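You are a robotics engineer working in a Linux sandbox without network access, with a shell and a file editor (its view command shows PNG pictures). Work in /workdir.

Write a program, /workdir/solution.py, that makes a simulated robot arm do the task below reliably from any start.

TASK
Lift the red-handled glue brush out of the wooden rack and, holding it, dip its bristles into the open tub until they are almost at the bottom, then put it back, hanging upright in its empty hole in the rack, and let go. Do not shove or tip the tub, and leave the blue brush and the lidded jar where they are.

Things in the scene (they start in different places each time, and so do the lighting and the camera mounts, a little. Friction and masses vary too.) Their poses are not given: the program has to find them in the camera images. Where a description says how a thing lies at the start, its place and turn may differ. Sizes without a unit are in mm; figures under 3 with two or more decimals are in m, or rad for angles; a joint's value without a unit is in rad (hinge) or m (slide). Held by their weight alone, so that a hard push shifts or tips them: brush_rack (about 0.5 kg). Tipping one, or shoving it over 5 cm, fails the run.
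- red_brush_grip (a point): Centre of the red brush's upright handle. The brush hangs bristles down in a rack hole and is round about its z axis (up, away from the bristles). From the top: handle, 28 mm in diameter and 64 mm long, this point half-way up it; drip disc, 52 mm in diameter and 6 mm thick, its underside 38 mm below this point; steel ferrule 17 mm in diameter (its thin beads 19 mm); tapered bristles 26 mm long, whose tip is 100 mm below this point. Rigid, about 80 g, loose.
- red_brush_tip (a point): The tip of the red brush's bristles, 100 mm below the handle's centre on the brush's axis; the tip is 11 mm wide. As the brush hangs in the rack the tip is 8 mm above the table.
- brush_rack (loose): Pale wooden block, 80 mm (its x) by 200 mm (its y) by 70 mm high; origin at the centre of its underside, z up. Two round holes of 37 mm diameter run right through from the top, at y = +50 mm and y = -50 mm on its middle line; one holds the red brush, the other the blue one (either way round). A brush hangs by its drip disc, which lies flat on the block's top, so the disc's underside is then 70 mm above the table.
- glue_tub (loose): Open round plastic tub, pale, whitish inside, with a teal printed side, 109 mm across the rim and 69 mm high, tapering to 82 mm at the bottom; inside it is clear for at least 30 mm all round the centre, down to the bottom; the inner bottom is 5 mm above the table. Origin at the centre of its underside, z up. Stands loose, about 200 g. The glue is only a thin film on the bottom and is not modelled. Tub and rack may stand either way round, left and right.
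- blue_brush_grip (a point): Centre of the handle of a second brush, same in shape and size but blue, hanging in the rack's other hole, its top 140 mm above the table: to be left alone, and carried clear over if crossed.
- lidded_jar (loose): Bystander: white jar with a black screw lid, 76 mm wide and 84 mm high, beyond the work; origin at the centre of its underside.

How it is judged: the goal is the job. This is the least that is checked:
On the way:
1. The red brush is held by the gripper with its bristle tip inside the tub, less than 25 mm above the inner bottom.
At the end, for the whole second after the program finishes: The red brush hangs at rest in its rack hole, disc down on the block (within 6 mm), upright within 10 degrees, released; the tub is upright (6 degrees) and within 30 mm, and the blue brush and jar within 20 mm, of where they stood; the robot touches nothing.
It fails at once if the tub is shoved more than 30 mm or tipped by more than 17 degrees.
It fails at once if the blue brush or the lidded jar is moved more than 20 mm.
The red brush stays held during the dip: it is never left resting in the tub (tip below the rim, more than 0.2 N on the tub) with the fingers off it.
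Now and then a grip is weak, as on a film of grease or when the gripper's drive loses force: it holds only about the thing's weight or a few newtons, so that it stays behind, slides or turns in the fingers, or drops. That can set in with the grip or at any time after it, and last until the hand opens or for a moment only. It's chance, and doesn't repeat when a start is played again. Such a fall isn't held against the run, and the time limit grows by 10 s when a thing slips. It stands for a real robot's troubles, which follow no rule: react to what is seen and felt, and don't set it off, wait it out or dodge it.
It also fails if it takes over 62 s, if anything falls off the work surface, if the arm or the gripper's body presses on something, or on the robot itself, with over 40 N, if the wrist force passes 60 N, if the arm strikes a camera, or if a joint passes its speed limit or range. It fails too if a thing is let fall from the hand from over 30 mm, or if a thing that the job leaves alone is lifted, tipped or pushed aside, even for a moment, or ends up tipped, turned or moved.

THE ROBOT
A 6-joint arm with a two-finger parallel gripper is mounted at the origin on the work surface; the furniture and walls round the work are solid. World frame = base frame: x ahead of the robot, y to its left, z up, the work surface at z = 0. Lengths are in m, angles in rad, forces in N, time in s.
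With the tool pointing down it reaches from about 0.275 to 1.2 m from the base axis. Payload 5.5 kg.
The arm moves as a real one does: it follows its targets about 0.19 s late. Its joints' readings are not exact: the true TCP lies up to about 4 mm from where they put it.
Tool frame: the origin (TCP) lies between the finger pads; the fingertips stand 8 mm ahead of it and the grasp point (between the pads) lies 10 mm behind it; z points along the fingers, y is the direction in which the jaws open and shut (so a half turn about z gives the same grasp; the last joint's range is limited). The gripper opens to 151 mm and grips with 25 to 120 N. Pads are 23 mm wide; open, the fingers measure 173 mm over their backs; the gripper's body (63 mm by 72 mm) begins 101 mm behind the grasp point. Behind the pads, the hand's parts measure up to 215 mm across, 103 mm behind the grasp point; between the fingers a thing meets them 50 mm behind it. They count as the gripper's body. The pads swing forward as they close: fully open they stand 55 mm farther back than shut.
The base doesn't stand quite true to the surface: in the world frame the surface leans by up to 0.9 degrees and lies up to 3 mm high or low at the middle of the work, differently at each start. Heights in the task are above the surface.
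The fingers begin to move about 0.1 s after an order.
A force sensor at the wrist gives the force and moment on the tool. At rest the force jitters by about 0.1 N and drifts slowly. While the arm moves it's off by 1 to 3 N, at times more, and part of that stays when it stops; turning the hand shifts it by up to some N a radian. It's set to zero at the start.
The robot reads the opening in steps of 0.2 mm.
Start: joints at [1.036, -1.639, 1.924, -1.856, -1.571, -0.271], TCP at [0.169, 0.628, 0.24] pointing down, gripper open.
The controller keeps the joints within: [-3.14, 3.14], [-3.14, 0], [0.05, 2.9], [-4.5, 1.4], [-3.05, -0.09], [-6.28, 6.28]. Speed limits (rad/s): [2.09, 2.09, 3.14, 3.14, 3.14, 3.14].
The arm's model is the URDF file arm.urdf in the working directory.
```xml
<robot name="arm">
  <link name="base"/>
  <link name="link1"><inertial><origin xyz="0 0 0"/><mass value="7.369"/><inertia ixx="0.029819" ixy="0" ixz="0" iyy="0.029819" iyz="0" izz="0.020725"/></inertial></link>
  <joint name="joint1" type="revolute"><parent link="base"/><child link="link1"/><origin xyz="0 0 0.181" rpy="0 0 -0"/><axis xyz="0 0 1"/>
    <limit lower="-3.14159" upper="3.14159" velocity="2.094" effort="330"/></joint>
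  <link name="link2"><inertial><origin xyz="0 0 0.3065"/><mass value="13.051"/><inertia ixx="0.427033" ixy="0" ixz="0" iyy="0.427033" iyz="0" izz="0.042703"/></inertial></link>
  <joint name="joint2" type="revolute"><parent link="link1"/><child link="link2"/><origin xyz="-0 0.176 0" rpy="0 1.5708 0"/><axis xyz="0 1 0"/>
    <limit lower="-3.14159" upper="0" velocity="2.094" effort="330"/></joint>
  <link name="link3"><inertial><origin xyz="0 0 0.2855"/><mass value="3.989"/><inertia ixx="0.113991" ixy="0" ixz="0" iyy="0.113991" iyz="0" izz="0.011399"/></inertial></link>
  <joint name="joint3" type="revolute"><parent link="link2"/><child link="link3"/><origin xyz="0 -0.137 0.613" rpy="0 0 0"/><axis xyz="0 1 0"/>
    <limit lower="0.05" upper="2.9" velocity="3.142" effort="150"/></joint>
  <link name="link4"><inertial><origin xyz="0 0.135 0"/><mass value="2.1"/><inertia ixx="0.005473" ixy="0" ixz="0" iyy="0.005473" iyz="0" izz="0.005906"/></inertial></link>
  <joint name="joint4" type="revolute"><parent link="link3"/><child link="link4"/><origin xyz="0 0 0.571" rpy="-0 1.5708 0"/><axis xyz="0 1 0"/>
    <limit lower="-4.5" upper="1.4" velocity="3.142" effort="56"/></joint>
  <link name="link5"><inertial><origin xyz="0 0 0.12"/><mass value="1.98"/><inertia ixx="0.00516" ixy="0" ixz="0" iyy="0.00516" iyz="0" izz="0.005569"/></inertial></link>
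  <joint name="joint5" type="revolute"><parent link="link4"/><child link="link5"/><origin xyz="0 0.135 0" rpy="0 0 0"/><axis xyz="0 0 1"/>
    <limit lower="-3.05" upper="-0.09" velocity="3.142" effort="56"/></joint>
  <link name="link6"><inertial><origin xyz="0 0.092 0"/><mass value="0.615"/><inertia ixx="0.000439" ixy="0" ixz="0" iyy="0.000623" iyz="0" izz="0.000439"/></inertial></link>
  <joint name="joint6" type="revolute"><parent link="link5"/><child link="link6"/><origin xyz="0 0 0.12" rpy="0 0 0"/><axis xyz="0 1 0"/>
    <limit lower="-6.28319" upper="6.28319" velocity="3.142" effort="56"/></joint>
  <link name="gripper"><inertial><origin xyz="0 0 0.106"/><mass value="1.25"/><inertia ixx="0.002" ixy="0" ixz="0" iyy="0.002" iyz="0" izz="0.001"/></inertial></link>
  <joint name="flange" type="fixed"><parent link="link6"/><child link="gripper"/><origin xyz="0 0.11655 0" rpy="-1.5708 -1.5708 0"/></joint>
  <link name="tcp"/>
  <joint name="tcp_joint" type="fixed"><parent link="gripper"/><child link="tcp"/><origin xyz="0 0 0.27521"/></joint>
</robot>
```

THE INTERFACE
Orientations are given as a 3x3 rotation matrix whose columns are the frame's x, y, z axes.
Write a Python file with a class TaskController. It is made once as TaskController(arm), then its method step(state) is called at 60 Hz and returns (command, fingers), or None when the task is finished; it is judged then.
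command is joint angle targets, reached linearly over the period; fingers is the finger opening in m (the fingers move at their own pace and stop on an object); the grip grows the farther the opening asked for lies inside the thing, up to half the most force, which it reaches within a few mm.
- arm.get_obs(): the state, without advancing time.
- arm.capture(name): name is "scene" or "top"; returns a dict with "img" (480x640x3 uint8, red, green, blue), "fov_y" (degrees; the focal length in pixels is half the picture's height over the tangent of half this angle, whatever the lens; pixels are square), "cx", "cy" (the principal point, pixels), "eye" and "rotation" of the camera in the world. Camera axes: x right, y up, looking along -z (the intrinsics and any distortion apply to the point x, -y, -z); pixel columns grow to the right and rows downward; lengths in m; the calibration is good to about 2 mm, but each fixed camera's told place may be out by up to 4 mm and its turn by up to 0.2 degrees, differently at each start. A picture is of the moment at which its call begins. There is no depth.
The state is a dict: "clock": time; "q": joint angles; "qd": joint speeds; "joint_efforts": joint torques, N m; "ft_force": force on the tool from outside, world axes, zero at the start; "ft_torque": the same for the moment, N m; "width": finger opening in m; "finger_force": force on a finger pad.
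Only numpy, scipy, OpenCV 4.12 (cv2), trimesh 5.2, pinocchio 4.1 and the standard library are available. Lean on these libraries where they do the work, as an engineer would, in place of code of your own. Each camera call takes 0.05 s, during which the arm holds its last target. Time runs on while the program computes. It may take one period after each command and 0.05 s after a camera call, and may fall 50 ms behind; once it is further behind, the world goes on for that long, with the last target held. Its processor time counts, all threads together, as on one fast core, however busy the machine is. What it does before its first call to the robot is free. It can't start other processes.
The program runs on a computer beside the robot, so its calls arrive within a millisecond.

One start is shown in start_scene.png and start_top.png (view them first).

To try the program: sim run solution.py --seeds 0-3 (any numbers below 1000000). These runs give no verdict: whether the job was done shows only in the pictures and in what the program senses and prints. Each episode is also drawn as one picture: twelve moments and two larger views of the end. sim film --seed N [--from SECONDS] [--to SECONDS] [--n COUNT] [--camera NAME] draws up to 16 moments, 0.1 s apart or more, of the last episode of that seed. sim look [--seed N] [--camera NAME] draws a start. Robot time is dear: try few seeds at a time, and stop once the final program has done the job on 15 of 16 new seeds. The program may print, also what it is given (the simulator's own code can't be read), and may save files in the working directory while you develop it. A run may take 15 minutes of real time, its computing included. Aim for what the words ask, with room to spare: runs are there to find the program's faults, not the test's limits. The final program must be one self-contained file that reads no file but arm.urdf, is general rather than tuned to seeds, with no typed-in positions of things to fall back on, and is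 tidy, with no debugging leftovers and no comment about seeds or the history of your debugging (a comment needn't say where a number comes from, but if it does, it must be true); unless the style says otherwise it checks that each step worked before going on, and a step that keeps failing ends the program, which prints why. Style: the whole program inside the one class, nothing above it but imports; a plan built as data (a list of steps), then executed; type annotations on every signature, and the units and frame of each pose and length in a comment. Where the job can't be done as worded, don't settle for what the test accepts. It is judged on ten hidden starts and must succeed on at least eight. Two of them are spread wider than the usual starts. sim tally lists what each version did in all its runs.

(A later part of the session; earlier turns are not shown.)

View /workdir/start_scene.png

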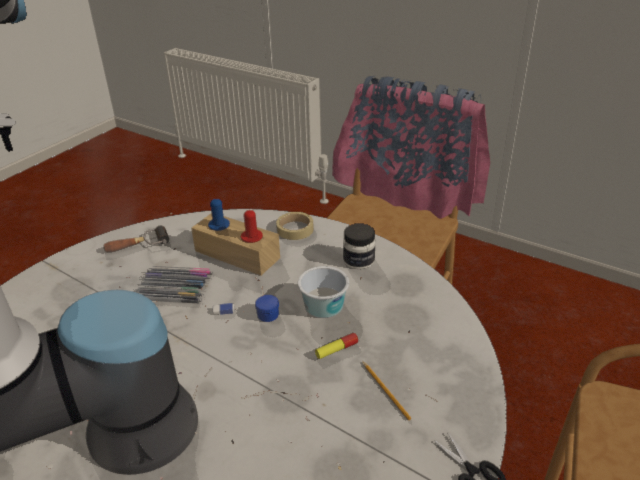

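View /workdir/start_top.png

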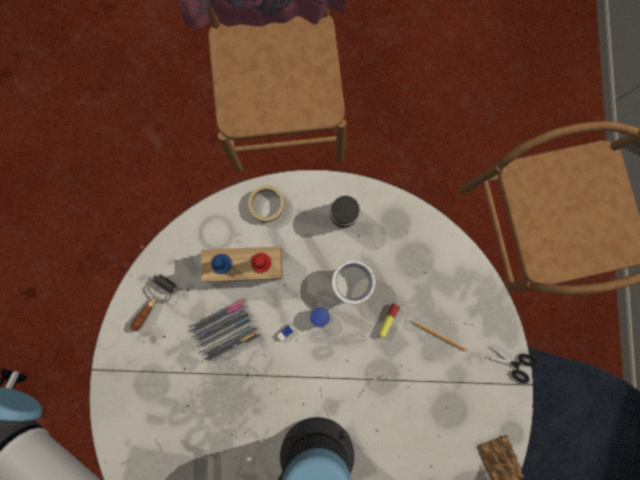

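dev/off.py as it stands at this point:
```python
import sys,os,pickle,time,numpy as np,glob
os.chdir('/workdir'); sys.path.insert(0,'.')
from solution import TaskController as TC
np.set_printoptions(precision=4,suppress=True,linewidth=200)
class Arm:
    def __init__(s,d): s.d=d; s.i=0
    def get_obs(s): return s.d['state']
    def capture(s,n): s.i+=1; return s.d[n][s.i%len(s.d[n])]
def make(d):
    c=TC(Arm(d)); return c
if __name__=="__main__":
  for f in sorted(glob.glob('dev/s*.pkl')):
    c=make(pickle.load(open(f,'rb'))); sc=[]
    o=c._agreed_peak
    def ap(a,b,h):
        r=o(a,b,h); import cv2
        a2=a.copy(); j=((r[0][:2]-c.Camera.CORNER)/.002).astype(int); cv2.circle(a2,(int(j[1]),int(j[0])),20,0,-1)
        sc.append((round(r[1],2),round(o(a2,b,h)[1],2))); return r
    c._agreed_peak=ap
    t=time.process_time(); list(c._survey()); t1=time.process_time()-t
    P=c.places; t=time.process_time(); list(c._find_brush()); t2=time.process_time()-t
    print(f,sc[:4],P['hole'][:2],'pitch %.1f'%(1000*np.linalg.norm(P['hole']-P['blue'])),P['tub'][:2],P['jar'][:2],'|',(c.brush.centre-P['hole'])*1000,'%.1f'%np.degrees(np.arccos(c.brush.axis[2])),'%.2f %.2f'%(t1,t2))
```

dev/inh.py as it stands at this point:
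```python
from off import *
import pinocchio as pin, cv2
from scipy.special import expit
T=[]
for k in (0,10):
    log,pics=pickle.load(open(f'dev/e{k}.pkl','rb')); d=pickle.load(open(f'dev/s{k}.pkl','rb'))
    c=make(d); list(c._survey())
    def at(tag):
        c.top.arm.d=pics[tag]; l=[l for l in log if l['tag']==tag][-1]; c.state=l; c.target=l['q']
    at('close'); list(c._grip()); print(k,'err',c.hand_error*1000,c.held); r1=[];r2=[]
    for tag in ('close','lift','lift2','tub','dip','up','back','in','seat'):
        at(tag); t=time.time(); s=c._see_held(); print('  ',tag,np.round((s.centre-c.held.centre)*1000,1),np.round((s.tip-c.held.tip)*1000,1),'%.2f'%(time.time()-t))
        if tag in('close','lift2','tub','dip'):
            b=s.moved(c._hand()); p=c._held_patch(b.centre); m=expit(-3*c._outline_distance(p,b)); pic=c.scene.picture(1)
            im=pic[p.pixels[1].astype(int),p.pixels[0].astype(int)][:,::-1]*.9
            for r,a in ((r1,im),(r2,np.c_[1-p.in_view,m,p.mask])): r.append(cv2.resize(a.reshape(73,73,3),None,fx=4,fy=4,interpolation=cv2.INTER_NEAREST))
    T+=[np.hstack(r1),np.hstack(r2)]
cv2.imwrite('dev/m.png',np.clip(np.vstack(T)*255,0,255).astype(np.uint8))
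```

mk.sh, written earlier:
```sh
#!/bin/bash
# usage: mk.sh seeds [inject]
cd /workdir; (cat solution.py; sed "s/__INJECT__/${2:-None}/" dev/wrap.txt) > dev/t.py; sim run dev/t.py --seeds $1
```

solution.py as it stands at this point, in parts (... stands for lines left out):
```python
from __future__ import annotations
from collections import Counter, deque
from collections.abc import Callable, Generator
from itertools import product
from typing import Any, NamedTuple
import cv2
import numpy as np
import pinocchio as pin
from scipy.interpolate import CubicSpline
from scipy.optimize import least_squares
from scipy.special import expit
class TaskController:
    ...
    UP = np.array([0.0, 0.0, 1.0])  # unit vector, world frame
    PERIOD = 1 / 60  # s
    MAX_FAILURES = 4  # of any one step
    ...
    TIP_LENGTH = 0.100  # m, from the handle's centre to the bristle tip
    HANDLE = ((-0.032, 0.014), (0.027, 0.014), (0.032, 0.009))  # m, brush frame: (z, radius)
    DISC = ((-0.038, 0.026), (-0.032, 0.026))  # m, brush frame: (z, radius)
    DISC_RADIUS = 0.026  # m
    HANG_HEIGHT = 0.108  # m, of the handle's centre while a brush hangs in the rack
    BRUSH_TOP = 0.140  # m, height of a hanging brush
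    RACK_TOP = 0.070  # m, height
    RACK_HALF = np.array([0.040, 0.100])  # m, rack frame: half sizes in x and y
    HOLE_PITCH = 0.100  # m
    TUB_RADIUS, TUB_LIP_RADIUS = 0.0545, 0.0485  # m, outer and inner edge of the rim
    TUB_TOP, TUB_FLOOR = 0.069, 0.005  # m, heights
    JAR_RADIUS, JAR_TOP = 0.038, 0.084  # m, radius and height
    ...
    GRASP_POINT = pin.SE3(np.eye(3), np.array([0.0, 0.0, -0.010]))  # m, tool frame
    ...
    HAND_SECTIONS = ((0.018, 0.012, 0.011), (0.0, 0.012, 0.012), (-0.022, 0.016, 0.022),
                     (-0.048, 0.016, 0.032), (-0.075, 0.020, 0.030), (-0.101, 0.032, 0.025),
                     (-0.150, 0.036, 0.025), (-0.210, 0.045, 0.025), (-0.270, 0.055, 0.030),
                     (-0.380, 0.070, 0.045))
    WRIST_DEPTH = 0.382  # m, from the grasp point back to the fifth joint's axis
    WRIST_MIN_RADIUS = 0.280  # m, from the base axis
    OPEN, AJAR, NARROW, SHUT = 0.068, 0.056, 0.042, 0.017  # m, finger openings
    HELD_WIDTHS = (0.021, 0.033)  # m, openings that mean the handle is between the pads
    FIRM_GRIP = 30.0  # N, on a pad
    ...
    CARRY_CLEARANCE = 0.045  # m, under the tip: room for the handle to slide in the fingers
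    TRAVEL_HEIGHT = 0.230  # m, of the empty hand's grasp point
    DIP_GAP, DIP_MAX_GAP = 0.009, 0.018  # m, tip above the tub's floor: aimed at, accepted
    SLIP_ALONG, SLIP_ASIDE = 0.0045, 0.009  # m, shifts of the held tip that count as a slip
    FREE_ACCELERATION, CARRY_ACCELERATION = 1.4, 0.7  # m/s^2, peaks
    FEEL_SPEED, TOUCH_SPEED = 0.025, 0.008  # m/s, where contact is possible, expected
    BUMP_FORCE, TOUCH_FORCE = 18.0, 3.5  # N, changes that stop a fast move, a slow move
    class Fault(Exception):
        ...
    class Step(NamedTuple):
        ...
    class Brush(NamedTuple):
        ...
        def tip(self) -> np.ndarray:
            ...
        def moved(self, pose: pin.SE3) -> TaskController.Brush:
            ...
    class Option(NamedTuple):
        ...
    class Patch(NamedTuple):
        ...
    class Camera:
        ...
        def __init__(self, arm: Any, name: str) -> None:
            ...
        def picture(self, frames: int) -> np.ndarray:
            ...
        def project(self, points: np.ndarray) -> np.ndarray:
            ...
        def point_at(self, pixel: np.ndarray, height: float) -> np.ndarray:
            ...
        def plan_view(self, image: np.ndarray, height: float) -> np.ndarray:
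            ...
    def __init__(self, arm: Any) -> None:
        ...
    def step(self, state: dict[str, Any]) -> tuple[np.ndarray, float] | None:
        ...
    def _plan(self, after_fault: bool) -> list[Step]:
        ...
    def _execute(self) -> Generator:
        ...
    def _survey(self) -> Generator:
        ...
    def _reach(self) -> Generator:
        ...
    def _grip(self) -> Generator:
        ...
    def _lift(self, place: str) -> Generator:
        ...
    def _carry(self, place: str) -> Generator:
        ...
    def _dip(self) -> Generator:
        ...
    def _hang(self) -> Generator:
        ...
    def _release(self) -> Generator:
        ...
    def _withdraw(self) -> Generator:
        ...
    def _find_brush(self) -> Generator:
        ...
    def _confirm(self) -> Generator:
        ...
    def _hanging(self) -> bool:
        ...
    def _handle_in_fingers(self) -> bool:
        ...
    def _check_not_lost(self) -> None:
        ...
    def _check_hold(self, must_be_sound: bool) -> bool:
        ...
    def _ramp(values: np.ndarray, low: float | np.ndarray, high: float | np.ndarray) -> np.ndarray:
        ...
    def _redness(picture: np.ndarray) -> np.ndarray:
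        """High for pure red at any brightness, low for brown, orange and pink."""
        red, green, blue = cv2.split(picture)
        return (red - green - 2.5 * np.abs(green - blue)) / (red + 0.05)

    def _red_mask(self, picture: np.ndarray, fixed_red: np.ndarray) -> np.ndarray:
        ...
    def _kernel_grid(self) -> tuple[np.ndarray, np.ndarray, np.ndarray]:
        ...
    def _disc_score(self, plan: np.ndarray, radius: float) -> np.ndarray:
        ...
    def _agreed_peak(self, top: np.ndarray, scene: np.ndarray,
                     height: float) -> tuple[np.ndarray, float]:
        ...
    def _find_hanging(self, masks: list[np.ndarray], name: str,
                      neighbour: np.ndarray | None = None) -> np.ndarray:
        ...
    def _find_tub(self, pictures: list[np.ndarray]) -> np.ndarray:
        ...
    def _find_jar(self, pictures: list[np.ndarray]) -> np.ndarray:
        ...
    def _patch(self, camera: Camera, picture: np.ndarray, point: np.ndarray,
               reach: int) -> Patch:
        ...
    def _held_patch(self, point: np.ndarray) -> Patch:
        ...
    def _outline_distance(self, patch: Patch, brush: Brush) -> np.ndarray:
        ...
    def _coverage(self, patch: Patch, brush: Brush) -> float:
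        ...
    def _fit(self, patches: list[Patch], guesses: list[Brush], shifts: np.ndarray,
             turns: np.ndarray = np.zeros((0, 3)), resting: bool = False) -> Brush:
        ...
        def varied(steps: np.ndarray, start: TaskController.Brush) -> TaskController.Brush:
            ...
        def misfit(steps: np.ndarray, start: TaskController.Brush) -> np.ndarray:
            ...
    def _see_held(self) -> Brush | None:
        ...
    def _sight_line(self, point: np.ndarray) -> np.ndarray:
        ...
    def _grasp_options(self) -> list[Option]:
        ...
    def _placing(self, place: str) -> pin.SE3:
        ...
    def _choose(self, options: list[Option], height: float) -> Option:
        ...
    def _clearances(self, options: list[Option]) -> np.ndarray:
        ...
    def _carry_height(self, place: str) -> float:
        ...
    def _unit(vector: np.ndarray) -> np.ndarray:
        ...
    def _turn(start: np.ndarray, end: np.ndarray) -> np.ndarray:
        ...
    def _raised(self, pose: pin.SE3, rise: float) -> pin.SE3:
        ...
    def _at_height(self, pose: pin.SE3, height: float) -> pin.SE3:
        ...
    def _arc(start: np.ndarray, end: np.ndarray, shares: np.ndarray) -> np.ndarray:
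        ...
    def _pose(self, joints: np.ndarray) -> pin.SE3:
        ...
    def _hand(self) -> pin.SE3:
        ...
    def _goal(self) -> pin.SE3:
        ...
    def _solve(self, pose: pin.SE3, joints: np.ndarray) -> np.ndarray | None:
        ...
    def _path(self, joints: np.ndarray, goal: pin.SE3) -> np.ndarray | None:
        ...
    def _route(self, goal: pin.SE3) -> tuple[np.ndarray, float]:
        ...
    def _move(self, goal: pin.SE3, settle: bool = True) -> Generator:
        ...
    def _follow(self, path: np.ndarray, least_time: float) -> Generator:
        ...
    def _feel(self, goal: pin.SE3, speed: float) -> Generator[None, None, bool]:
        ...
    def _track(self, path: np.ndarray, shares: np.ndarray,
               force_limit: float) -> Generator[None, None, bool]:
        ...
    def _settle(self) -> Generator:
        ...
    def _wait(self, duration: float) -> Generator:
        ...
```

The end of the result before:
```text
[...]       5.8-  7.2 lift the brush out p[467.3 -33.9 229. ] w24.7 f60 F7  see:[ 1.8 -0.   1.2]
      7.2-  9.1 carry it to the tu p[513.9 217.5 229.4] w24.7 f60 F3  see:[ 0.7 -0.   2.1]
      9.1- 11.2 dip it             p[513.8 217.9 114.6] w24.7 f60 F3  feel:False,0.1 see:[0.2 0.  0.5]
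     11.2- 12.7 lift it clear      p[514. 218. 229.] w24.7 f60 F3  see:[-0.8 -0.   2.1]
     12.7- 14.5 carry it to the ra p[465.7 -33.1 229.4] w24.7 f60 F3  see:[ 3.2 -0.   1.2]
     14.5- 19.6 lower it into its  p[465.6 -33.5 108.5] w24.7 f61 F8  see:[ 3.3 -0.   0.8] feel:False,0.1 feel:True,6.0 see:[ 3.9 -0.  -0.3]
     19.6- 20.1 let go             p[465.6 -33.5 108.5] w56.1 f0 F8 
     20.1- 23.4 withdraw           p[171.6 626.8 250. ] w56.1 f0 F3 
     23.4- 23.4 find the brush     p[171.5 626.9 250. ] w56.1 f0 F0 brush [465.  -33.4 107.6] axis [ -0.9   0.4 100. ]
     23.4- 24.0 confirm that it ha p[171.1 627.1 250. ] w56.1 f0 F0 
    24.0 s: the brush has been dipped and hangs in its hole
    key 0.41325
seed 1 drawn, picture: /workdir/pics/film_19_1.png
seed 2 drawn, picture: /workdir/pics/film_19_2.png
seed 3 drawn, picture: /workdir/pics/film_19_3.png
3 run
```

```bash
cd /workdir; cat > dev/rep.py <<'E'
# replays a recorded run through the current code's perception, drawing each held-brush fit
from off import *
import pinocchio as pin, cv2
from scipy.special import expit
class RArm:
    def __init__(s,log,shots): s.log=log; s.q=list(shots)
    def get_obs(s): return s.log[0]
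    def capture(s,n):
        t,m,c=s.q.pop(0); assert m==n; s.last=c; return c
T=[]
for key in sys.argv[1:]:
    log,shots=pickle.load(open(f'dev/r_{key}.pkl','rb')); a=RArm(log,shots); c=TC(a); list(c._survey()); r1=[];r2=[]; out=[]
    def at(t): l=[l for l in log if l['clock']==t][0]; c.state=l; c.target=l['q']
    at(a.q[0][0]); list(c._grip())
    while a.q and a.q[0][1]=='scene':
        at(a.q[0][0]); sh=a.q[0]; s=c._see_held()
        if s is None: out.append([99,99]); continue
        out.append(np.round((s.tip-c.held.tip)[[0,2]]*1000,1))
        b=s.moved(c._hand()); a.q[:0]=[sh,sh]; p=c._held_patch(b.centre); m=expit(-2.5*c._outline_distance(p,b)); pic=c.scene.picture(1)
        im=pic[p.pixels[1].astype(int),p.pixels[0].astype(int)][:,::-1]*.9
        for r,x in ((r1,im),(r2,np.c_[1-p.in_view,m,p.mask])): r.append(cv2.resize(x.reshape(73,73,3)[8:-8,16:-16],None,fx=4,fy=4,interpolation=cv2.INTER_NEAREST))
    print(key,np.round(c.hand_error*1000,1),np.array(out).T.tolist())
    if len(r1)>=7: T+=[np.hstack(r1[:7]),np.hstack(r2[:7])]
cv2.imwrite('dev/m.png',np.clip(np.vstack(T[:8])*255,0,255).astype(np.uint8))
E
python3 dev/rep.py 0.41507 0.45162 0.41325
```

View /workdir/dev/m.png

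View /workdir/pics/film_19_2.png

```text
0.41507 [4.8 0.  0. ] [[4.5, 8.2, 5.0, 7.5, 2.6, 2.0, 7.5], [0.1, -0.3, 0.2, -0.4, 0.2, 0.3, -0.4]]
0.45162 [-0.2  0.1 -0. ] [[3.5, -2.4, 0.7, -1.0, 2.3, 2.3, 3.9], [-0.2, -0.5, -1.1, -0.6, -0.1, -0.1, -0.2]]
0.41325 [ 1.7 -0.5  0. ] [[1.8, 0.7, 0.2, -0.8, 3.2, 3.3, 3.9], [1.2, 2.1, 0.5, 2.1, 1.2, 0.8, -0.3]]
```

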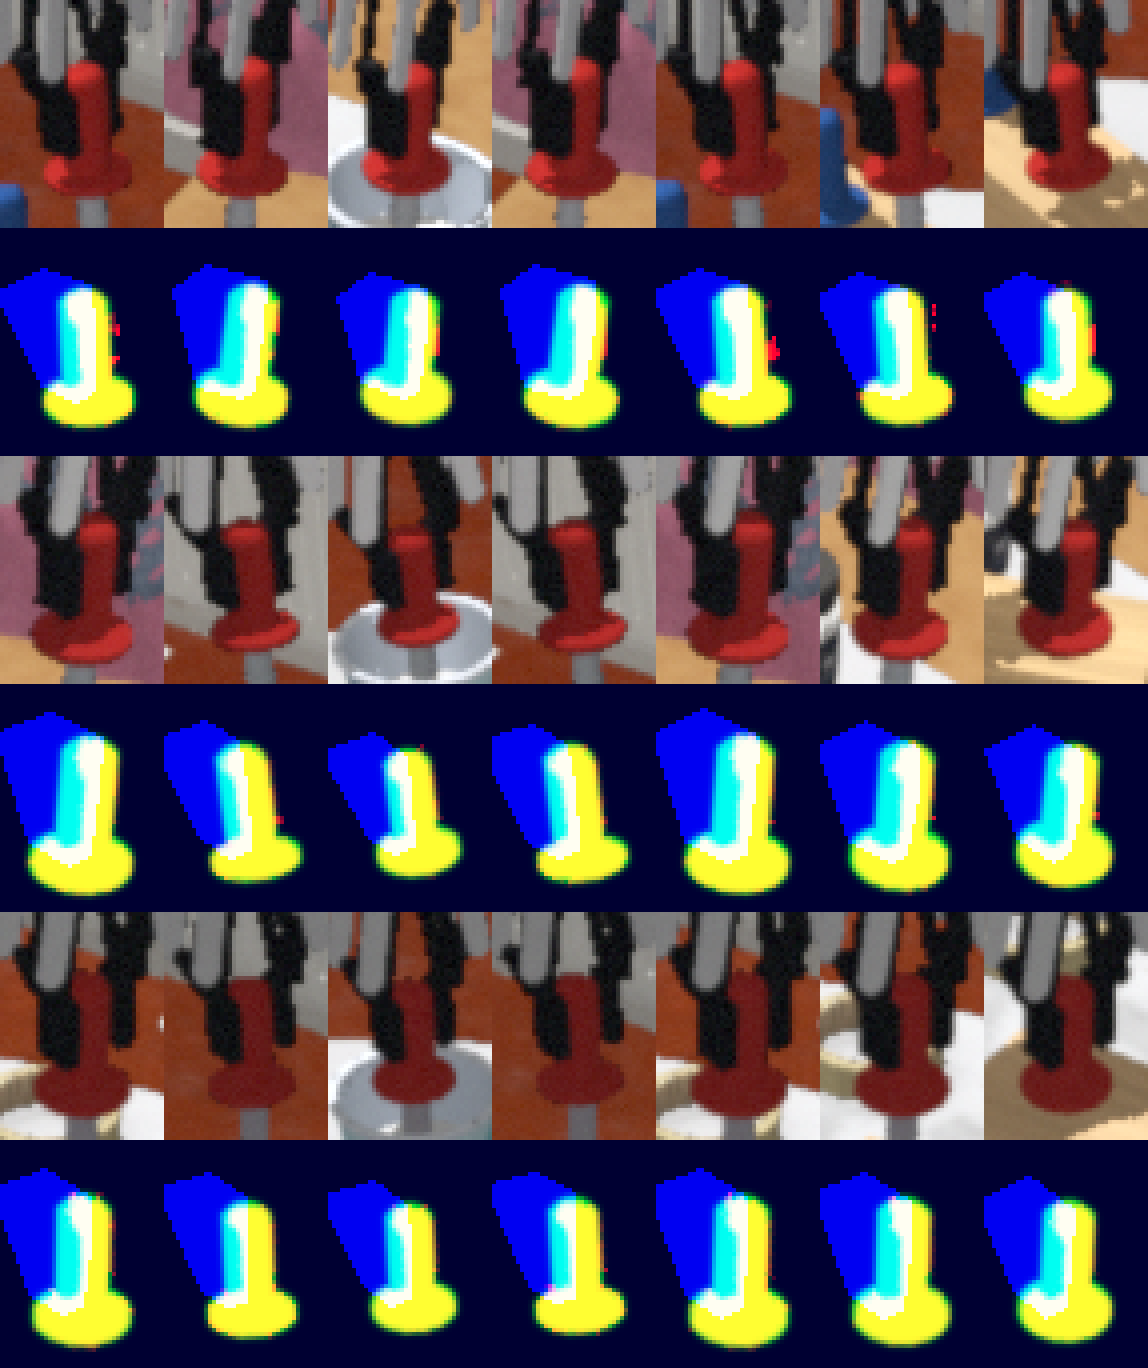

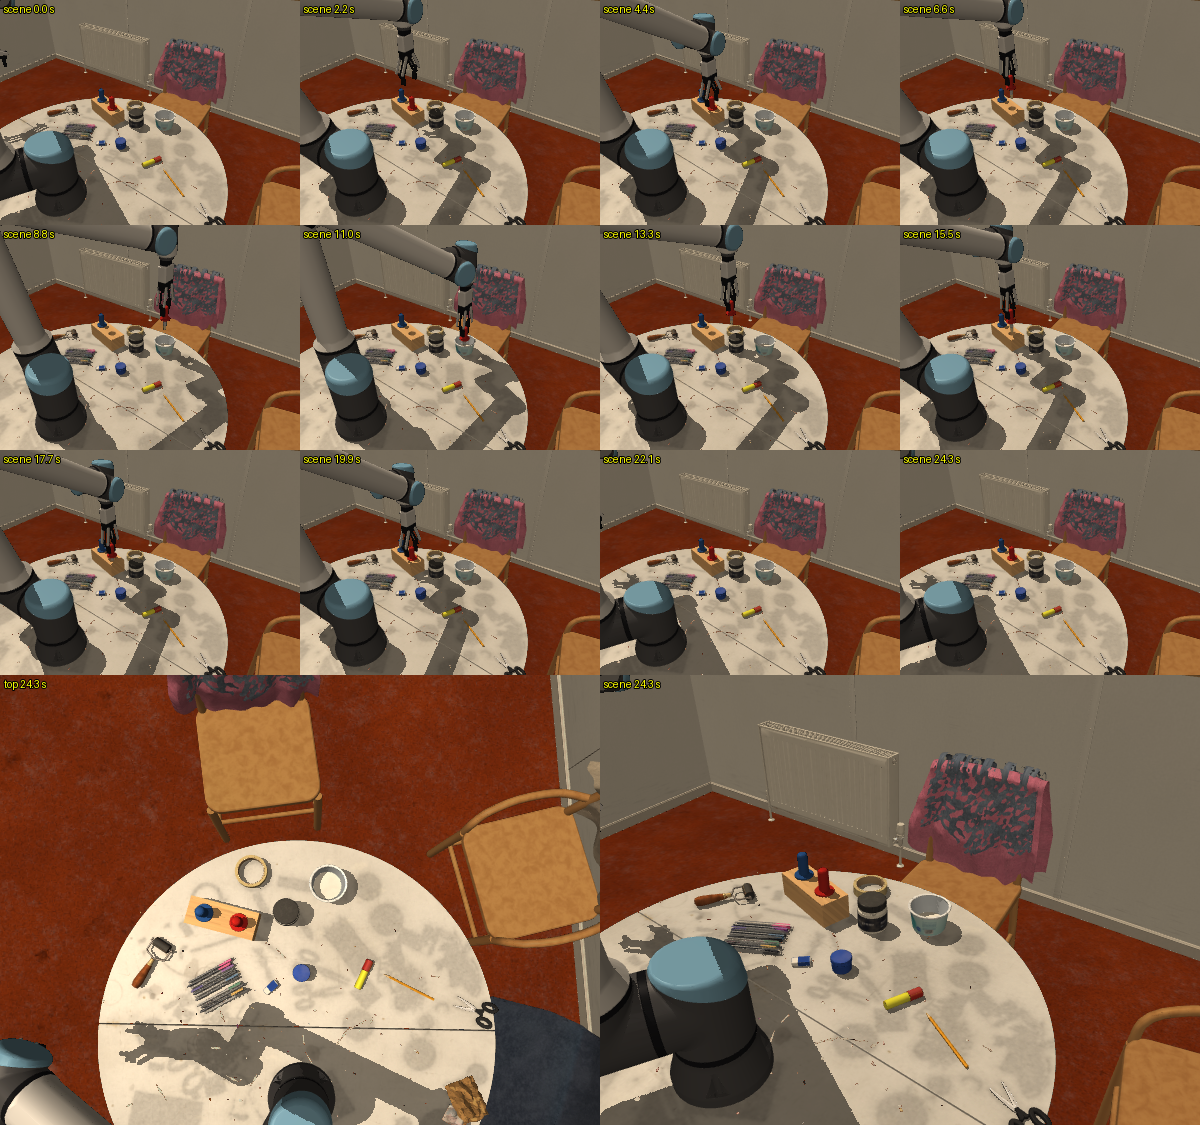

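```bash
cd /workdir; sed -i 's|return (red - green - 2.5 \* np.abs(green - blue)) / (red + 0.05)|return (red - green - 2.5 * np.abs(green - blue)) / np.maximum(red + 0.05, 0.55)|; s|High for pure red at any brightness, low for brown, orange and pink.|High for pure red, lit or shaded; low for black, brown, orange and pink.|' solution.py; python3 dev/rep.py 0.41507 0.45162 0.41325; python3 dev/inh.py; python3 dev/off.py
```

```text
0.41507 [3.7 0.  0. ] [[1.8, 1.1, 3.9, 2.4, 0.9, 0.4, 2.9], [-0.4, -0.1, -0.5, -0.5, -0.3, -0.4, -0.5]]
0.45162 [-0.4  0.1 -0. ] [[2.6, -2.7, -0.9, -2.0, 1.4, 1.8, 3.6], [-0.2, -0.5, -1.1, -0.7, -0.1, -0.1, -0.2]]
0.41325 [ 1.4 -0.4  0. ] [[0.9, -1.9, -2.3, -1.6, 1.5, 3.2, 2.0], [1.2, 2.0, 0.5, 1.9, 1.2, 0.6, -0.3]]
0 err [ 3.4648 -1.5243  0.0035] Brush(centre=array([0.0005, 0.    , 0.0005]), axis=array([ 0.0002,  0.    , -1.    ]))
   close [ 0.7  0.  -0.4] [-0.7 -0.  -0.4] 0.05
   lift [ 0.2 -0.  -0.8] [ 1.  -0.  -0.9] 0.05
   lift2 [-0.1 -0.  -1.5] [-1.1 -0.  -1.6] 0.05
   tub [-3.2  0.  -1.6] [-2.8  0.  -1.6] 0.04
   dip [-2.9 -0.  -0.1] [-1.7 -0.  -0.1] 0.05
   up [-3.   0.  -1.6] [-3.3  0.  -1.6] 0.05
   back [-0.2  0.  -1.6] [-1.   0.  -1.6] 0.06
   in [ 0.7  0.  -0.3] [ 0.1 -0.  -0.3] 0.05
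   seat [ 0.5  0.  -0.4] [-0.5  0.  -0.4] 0.05
10 err [ 2.4467 -0.5241  0.0027] Brush(centre=array([ 0.0018, -0.    ,  0.0005]), axis=array([-0.0002,  0.    , -1.    ]))
   close [ 0.6 -0.  -0.5] [-0.2 -0.  -0.5] 0.04
   lift [ 0.9 -0.  -0.8] [ 0.3 -0.  -0.8] 0.04
   lift2 [ 1.2  0.  -1.5] [ 1.1  0.  -1.5] 0.05
   tub [-0.2  0.  -1. ] [ 0.6 -0.  -1. ] 0.05
   dip [-0.9  0.   0.1] [-0.2  0.   0.1] 0.05
   up [-0.3  0.  -1. ] [ 0.7  0.  -1.1] 0.05
   back [ 1.   0.  -1.6] [ 1.5 -0.  -1.6] 0.05
   in [ 0.4  0.  -0.4] [ 0.3 -0.  -0.4] 0.05
   seat [ 0.6 -0.  -0.5] [-0.4 -0.  -0.5] 0.05
dev/s0.pkl [(0.85, 0.0), (0.87, 0.0), (0.56, 0.15), (0.52, 0.04)] [0.5066 0.0831] pitch 100.8 [ 0.528 -0.15 ] [ 0.662 -0.056] | [ 0.9156  0.6013 -0.8032] 1.5 0.26 3.33
dev/s1.pkl [(0.82, 0.01), (0.88, 0.0), (0.33, 0.14), (0.63, 0.05)] [ 0.5635 -0.1817] pitch 102.1 [0.53  0.278] [ 0.654 -0.048] | [ 1.7276  0.7449 -1.3504] 2.6 0.27 4.29
dev/s10.pkl [(0.78, 0.01), (0.84, 0.0), (0.5, 0.17), (0.38, 0.02)] [0.478  0.0194] pitch 100.1 [ 0.466 -0.124] [ 0.638 -0.024] | [ 0.9984  0.5815 -0.8202] 1.7 0.28 2.84
dev/s11.pkl [(0.87, 0.0), (0.87, 0.0), (0.73, 0.16), (0.65, 0.06)] [0.4467 0.1346] pitch 101.7 [ 0.43 -0.15] [ 0.618 -0.028] | [ 1.3814  1.2931 -1.2749] 2.7 0.26 2.95
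dev/s2.pkl [(0.86, 0.0), (0.87, 0.0), (0.71, 0.15), (0.48, 0.11)] [0.5001 0.1647] pitch 101.2 [ 0.602 -0.09 ] [0.522 0.026] | [ 0.9981  0.8121 -0.9003] 1.9 0.27 3.89
dev/s3.pkl [(0.86, 0.0), (0.89, 0.0), (0.37, 0.12), (0.57, 0.05)] [ 0.4656 -0.0334] pitch 97.0 [0.514 0.218] [ 0.662 -0.02 ] | [ 0.0367  0.2596 -0.4632] 0.5 0.29 3.79
dev/s4.pkl [(0.85, 0.01), (0.87, 0.0), (0.48, 0.1), (0.45, 0.06)] [0.511  0.0975] pitch 98.3 [ 0.47  -0.212] [ 0.664 -0.016] | [ 1.2205  1.0534 -1.1442] 2.1 0.30 3.44
dev/s5.pkl [(0.83, 0.01), (0.87, 0.0), (0.71, 0.07), (0.43, 0.07)] [ 0.5756 -0.1656] pitch 97.7 [0.446 0.12 ] [ 0.638 -0.03 ] | [ 1.1667  0.3276 -0.9097] 1.7 0.28 3.63
dev/s6.pkl [(0.78, 0.01), (0.76, 0.0), (0.55, 0.11), (0.33, 0.06)] [ 0.5159 -0.0147] pitch 96.8 [ 0.446 -0.144] [0.638 0.008] | [ 1.2989  0.8732 -1.1634] 2.1 0.28 2.87
dev/s7.pkl [(0.9, 0.01), (0.89, 0.0), (0.7, 0.11), (0.5, 0.06)] [0.4928 0.0378] pitch 99.6 [0.512 0.172] [ 0.616 -0.034] | [ 1.3559  1.1006 -1.1156] 2.4 0.27 2.96
dev/s8.pkl [(0.86, 0.01), (0.85, 0.0), (0.45, 0.08), (0.39, 0.05)] [0.5126 0.2144] pitch 97.9 [ 0.456 -0.236] [ 0.624 -0.02 ] | [ 0.5126  0.4948 -0.5741] 0.9 0.27 3.49
dev/s9.pkl [(0.88, 0.0), (0.88, 0.0), (0.63, 0.13), (0.52, 0.06)] [ 0.5827 -0.2057] pitch 95.9 [0.45 0.13] [ 0.658 -0.036] | [ 0.7858  0.3528 -0.7511] 1.1 0.27 4.51
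```

```bash
cd /workdir; dev/mk.sh 4 "('carry it to the tub',1,0.85,0.034,0.3)"
```

```text
seed 4: ran (58.13 s, 1.32 s of it while the program computed)
  peaks (forces smoothed over 0.04 s; joint_speed as a share of its limit): {'wrist_N': 10.1, 'joint_speed': 0.61}
  printed:
      0.1-  0.1 find the things    p[169.5 627.5 250. ] w150.8 f0 F0 brush [511.1  97.4 108. ] axis [  0.   0. 100.] {'hole': array([511.1,  97.4, 108. ]), 'blue': array([538., 192., 108.]), 'tub': array([ 470., -212.,    0.]), 'jar': array([664., -16.,   0.])}
      0.1-  4.2 reach for the brus p[511.   97.4 108.2] w68.0 f0 F5  feel:False,0.2
      4.2-  5.4 grip the handle    p[509.2  98.  108.6] w24.9 f59 F12 err [-2.4  0.6 -0. ] held [-0.1  0.   0.6] [   0.    0. -100.] z [   0.1   -0.  -100. ]
      5.4-  6.8 lift the brush out p[508.7  98.1 229.2] w24.9 f60 F9  see:[-2.2 -0.  -0.9]
    INJECT 7.7
      6.8-  7.9 carry it to the tu p[515.6 -37.6 229.6] w33.1 f0 F3 
    7.9 s: 'carry it to the tub' failed: the brush slipped out of the fingers
      7.9- 10.4 withdraw           p[167.5 627.9 250. ] w17.1 f0 F17 
     10.4- 10.4 find the brush     p[167.4 628.  249.9] w17.1 f0 F0 brush [ 559.6 -274.3   20.3] axis [ 24.4 -95.  -19.3]
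     10.4- 16.6 reach for the brus p[ 559.9 -275.7   28.4] w56.1 f0 F4  feel:False,0.2
     16.6- 17.6 grip the handle    p[ 560.  -275.7   28.4] w23.5 f61 F6 err [-2.4  0.6 -0. ] held [-5.3 -0.   6.3] [-76.6   0.  -64.3] z [-19.3  75.5 -62.7]
     17.6- 19.4 lift it clear      p[ 559.9 -275.8  284.8] w23.5 f61 F5  see:[0.8 0.  1.2]
     19.4- 22.5 carry it to the ra p[519.9  97.3 285.3] w23.5 f61 F3  see:[ 4.  -0.  -3.3]
     22.5- 28.5 lower it into its  p[519.3  97.3 112.9] w23.5 f61 F8  see:[ 0.2 -0.   1.6] feel:False,0.2 feel:True,7.7 see:[ 0.9 -0.  -0.3]
     28.5- 29.1 let go             p[519.3  97.4 113. ] w56.1 f0 F9 
     29.1- 32.9 withdraw           p[167.5 627.9 250. ] w56.1 f0 F5 
     32.9- 32.9 find the brush     p[167.5 628.  250. ] w56.1 f0 F0 brush [512.9  98.8 106.7] axis [ 2.4  2.1 99.9]
     32.9- 33.5 confirm that it ha p[167.1 628.2 250. ] w56.1 f0 F0 
     33.5- 37.4 reach for the brus p[512.9  98.8 106.9] w68.0 f0 F4  feel:False,0.2
     37.4- 38.5 grip the handle    p[514.2  98.5 107.2] w25.1 f59 F9 err [-1.6  0.4 -0. ] held [-0.1 -0.   0.5] [   0.    0. -100.] z [   0.1   -0.  -100. ]
     38.5- 40.0 lift the brush out p[513.8  98.6 229. ] w24.9 f60 F7  see:[-1.1  0.  -1.1]
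     40.0- 42.0 carry it to the tu p[ 470.1 -211.5  229.3] w24.9 f60 F3  see:[-1.9  0.  -2.2]
     42.0- 44.1 dip it             p[ 469.9 -211.9  114.6] w24.9 f60 F3  feel:False,0.1 see:[-2.7 -0.  -1.6]
     44.1- 45.5 lift it clear      p[ 470.1 -212.   229.1] w24.9 f60 F3  see:[-1.6  0.  -1.9]
     45.5- 47.5 carry it to the ra p[511.1  97.1 229.4] w24.9 f60 F3  see:[-1.  -0.  -1.4]
     47.5- 52.7 lower it into its  p[511.1  97.5 107.3] w24.9 f61 F8  see:[-1.9  0.  -1.3] feel:False,0.2 feel:True,4.8 see:[-0.2 -0.  -1. ]
     52.7- 53.3 let go             p[511.1  97.5 107.3] w56.1 f0 F8 
     53.3- 56.2 withdraw           p[168.3 627.7 250. ] w56.1 f0 F4 
     56.2- 56.2 find the brush     p[168.2 627.8 250. ] w56.1 f0 F0 brush [512.3  97.6 106.8] axis [ 3.7  3.3 99.9]
     56.2- 56.8 confirm that it ha p[167.8 627.9 249.9] w56.1 f0 F1 
    56.8 s: the brush has been dipped and hangs in its hole
    key 0.44836
seed 4 drawn, picture: /workdir/pics/film_20_4.png
1 run
```

View /workdir/pics/film_20_4.png

```bash
cd /workdir; sim film --seed 4 --from 7.7 --to 9.3 --n 16; sim tally; python3 - <<'E'
import pickle,numpy as np
log,_=pickle.load(open('dev/r_0.44836.pkl','rb'))
for l in log:
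    if 7.75<l['clock']<8.5: print(round(l['clock'],2),np.round(l['p']*1000,1),np.round(l['ft_force'],1),np.round(l['qd'],2),round(l['width']*1000,1))
E
```

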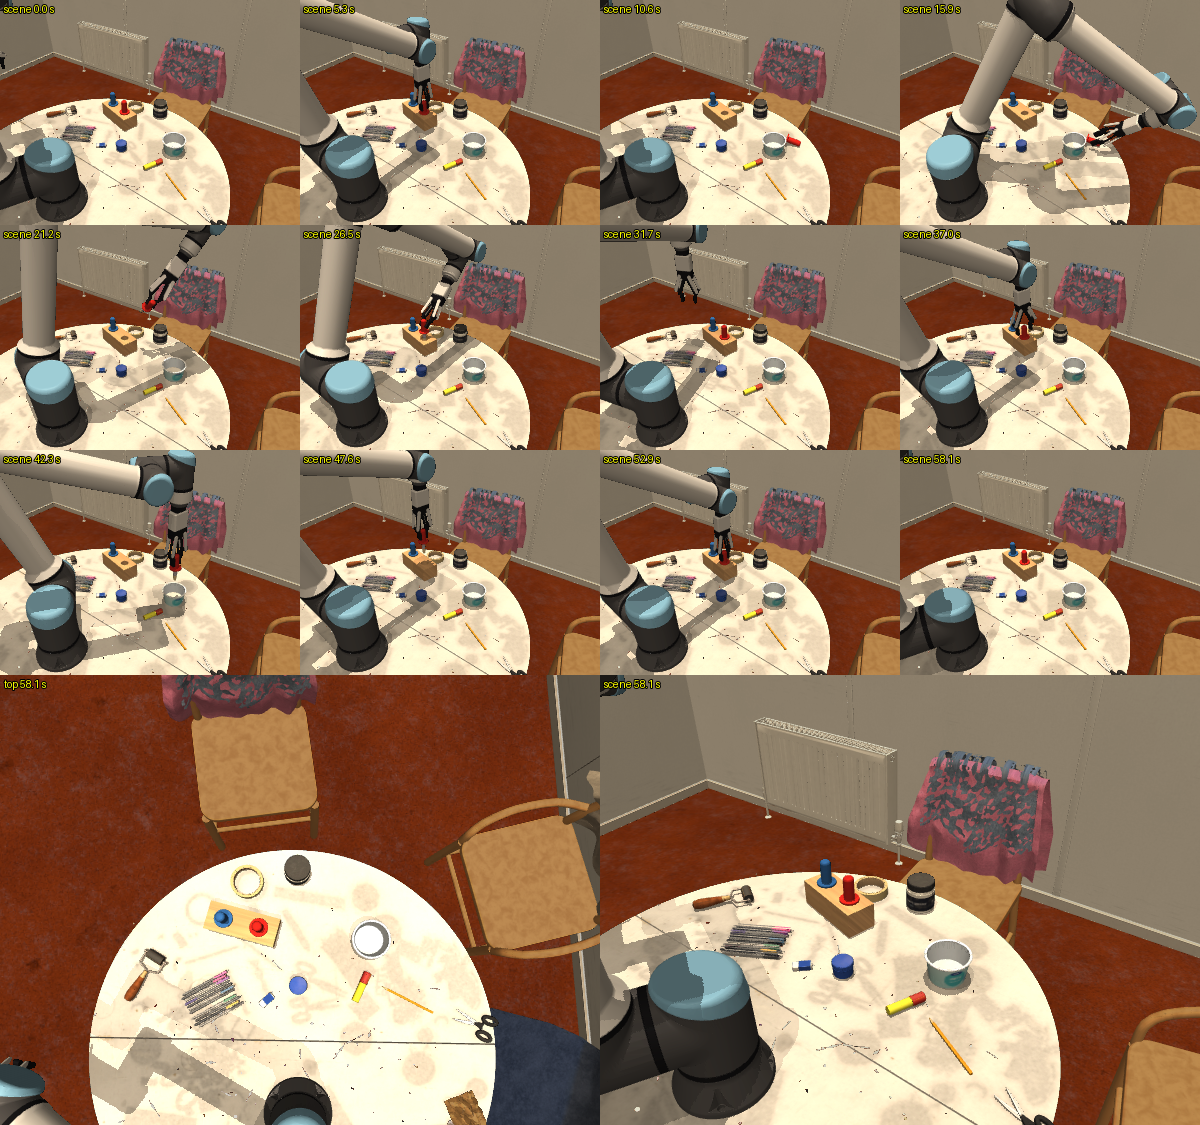

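```text
picture: /workdir/pics/part_0_4.png
version 1, dev/grab.py: 2 runs, on seeds 0-1; peak wrist force 0 N, highest fall 0 mm, largest shift of a thing to be left alone 0 mm
version 2, dev/grab.py: 12 runs, on seeds 0-11; peak wrist force 0 N, highest fall 0 mm, largest shift of a thing to be left alone 0 mm
version 3, dev/exp1.py: 2 runs, on seeds 0,10; peak wrist force 11 N, highest fall 0 mm, largest shift of a thing to be left alone 0 mm
version 4, dev/t.py: 3 runs, on seeds 1-3; peak wrist force 10 N, highest fall 0 mm, largest shift of a thing to be left alone 0 mm
version 5, dev/t.py: 1 runs, on seeds 4; peak wrist force 10 N, highest fall 90 mm, largest shift of a thing to be left alone 0 mm
The program as it stands hasn't run.
7.77 [517.2  -5.2 229.6] [ 0.9 -0.4 -0.2] [-0.6 -0.   0.   0.  -0.  -0.6] 24.9
7.78 [517.  -10.5 229.5] [ 1.   0.  -0.4] [-0.61 -0.01  0.    0.    0.   -0.61] 24.9
7.8 [516.8 -15.8 229.5] [ 1.6  0.2 -1.6] [-0.62 -0.    0.    0.   -0.   -0.61] 24.9
7.82 [516.6 -21.1 229.5] [ 0.9 -0.  -1.4] [-0.63 -0.    0.   -0.    0.   -0.62] 26.3
7.83 [516.3 -26.5 229.5] [ 1.1  0.5 -0.9] [-0.63 -0.    0.   -0.   -0.   -0.63] 28.7
7.85 [516.  -32.  229.5] [1.  0.2 0.5] [-0.64 -0.01  0.   -0.    0.   -0.63] 31.1
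7.87 [515.6 -37.6 229.6] [1.9 0.8 1.1] [-0.64 -0.    0.   -0.    0.   -0.64] 33.1
7.88 [515.2 -43.1 229.6] [3.1 0.5 0.7] [-0.65 -0.01  0.   -0.   -0.   -0.64] 33.6
7.9 [514.6 -48.6 229.6] [1.3 0.9 0.4] [-0.63 -0.   -0.    0.   -0.01 -0.62] 34.0
7.92 [514.1 -53.3 229.6] [ -1.6 -16.8   0.4] [-0.42  0.02 -0.01 -0.01 -0.03 -0.41] 34.0
7.93 [513.9 -56.  229.6] [ -0.5 -11.8  -0.6] [-0.17  0.01  0.   -0.   -0.02 -0.15] 34.0
7.95 [513.9 -56.8 229.6] [-0.7 -7.  -0.1] [-0.01  0.   -0.    0.    0.    0.02] 34.0
7.97 [513.9 -56.4 229.6] [-0.  -4.2 -0.2] [0.09 0.   0.   0.   0.01 0.11] 34.0
7.98 [514.  -55.3 229.5] [-0.1 -1.8 -0.2] [ 0.15 -0.01  0.    0.    0.01  0.15] 34.0
8.0 [514.2 -53.9 229.6] [-0.1 -0.2 -0.1] [ 0.18 -0.01  0.    0.01  0.01  0.17] 34.0
8.02 [514.3 -52.2 229.6] [-0.3 -0.1  0.4] [ 0.19 -0.   -0.    0.01  0.    0.18] 34.0
8.03 [514.4 -50.6 229.6] [0.4 0.8 0.3] [ 0.18 -0.01  0.    0.01  0.01  0.17] 34.0
8.05 [514.6 -49.  229.6] [0.4 0.4 0.2] [ 0.17 -0.   -0.    0.01  0.    0.16] 34.0
8.07 [514.7 -47.6 229.7] [ 0.1  0.3 -0.4] [0.16 0.   0.   0.   0.   0.15] 34.0
8.08 [514.8 -46.2 229.8] [ 0.1  0.5 -0.4] [ 0.15 -0.   -0.    0.    0.    0.13] 34.0
8.1 [514.9 -45.  229.7] [ 0.   0.3 -0.5] [ 0.13 -0.   -0.    0.    0.    0.12] 34.0
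8.12 [515.  -44.  229.8] [ 0.3  0.6 -0.4] [ 0.12 -0.   -0.    0.   -0.    0.11] 34.0
8.13 [515.1 -43.  229.8] [ 0.2  0.5 -0.4] [ 0.1  -0.   -0.    0.01 -0.    0.1 ] 32.6
8.15 [515.2 -42.2 229.9] [0.2 0.  0.2] [ 0.09  0.   -0.    0.   -0.    0.08] 30.3
8.17 [515.2 -41.4 229.8] [ 0.2 -0.1 -0.1] [ 0.08  0.   -0.    0.    0.    0.08] 27.6
8.18 [515.4 -40.7 230. ] [ 0.2 -0.1 -0.2] [ 0.08  0.   -0.    0.   -0.    0.07] 25.1
8.2 [515.4 -40.1 229.9] [ 0.3 -0.1 -0.3] [ 0.07  0.   -0.    0.    0.    0.07] 22.4
8.22 [515.5 -39.5 229.9] [ 0.1  0.1 -0.1] [ 0.07  0.   -0.    0.    0.    0.07] 19.8
8.23 [515.6 -38.9 230. ] [ 0.4 -0.   0.2] [ 0.07  0.01 -0.01 -0.   -0.    0.07] 17.8
8.25 [515.7 -38.2 230. ] [ 0.2 -0.   0.4] [ 0.08  0.01 -0.01 -0.   -0.    0.08] 17.3
8.27 [515.8 -37.6 230. ] [ 0.1 -0.2  0.2] [ 0.08  0.01 -0.01 -0.   -0.    0.08] 17.1
8.28 [516.  -36.9 230.1] [ 0.1 -0.2  0.3] [ 0.09  0.01 -0.01 -0.    0.    0.09] 17.1
8.3 [516.1 -36.2 230.1] [ 0.  -0.1  0.3] [ 0.1   0.01 -0.01 -0.   -0.    0.1 ] 17.1
8.32 [516.3 -35.3 230.1] [ 0.2 -0.2 -0.1] [ 0.11  0.01 -0.01 -0.   -0.    0.11] 17.1
8.33 [516.5 -34.3 230.2] [-0.2 -0.1 -0.3] [ 0.13  0.02 -0.02 -0.   -0.    0.13] 17.1
8.35 [516.7 -33.3 230.2] [-0.1 -0.4 -0.1] [ 0.14  0.02 -0.02  0.   -0.    0.14] 17.1
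8.37 [517.1 -32.  230.3] [-0.5 -0.6 -0.1] [ 0.16  0.02 -0.02 -0.    0.    0.16] 17.1
8.38 [517.4 -30.7 230.3] [-0.8 -1.1 -0.3] [ 0.18  0.03 -0.02 -0.    0.    0.18] 17.1
8.4 [517.7 -29.2 230.4] [-0.8 -1.  -0.4] [ 0.2   0.03 -0.03 -0.   -0.    0.2 ] 17.1
8.42 [518.1 -27.5 230.5] [-1.2 -1.3 -0.3] [ 0.22  0.03 -0.03 -0.   -0.    0.22] 17.1
8.43 [518.6 -25.7 230.7] [-0.8 -1.3 -0.2] [ 0.24  0.04 -0.03 -0.    0.    0.24] 17.1
8.45 [519.  -23.6 230.7] [-1.  -1.3  0.2] [ 0.26  0.04 -0.04 -0.   -0.    0.27] 17.1
8.47 [519.5 -21.3 230.8] [-0.9 -0.8  0.2] [ 0.29  0.05 -0.04 -0.   -0.    0.29] 17.1
8.48 [520.  -18.9 230.9] [-0.9 -1.   0.3] [ 0.31  0.05 -0.05 -0.   -0.    0.32] 17.1
```

View /workdir/pics/part_0_4.png

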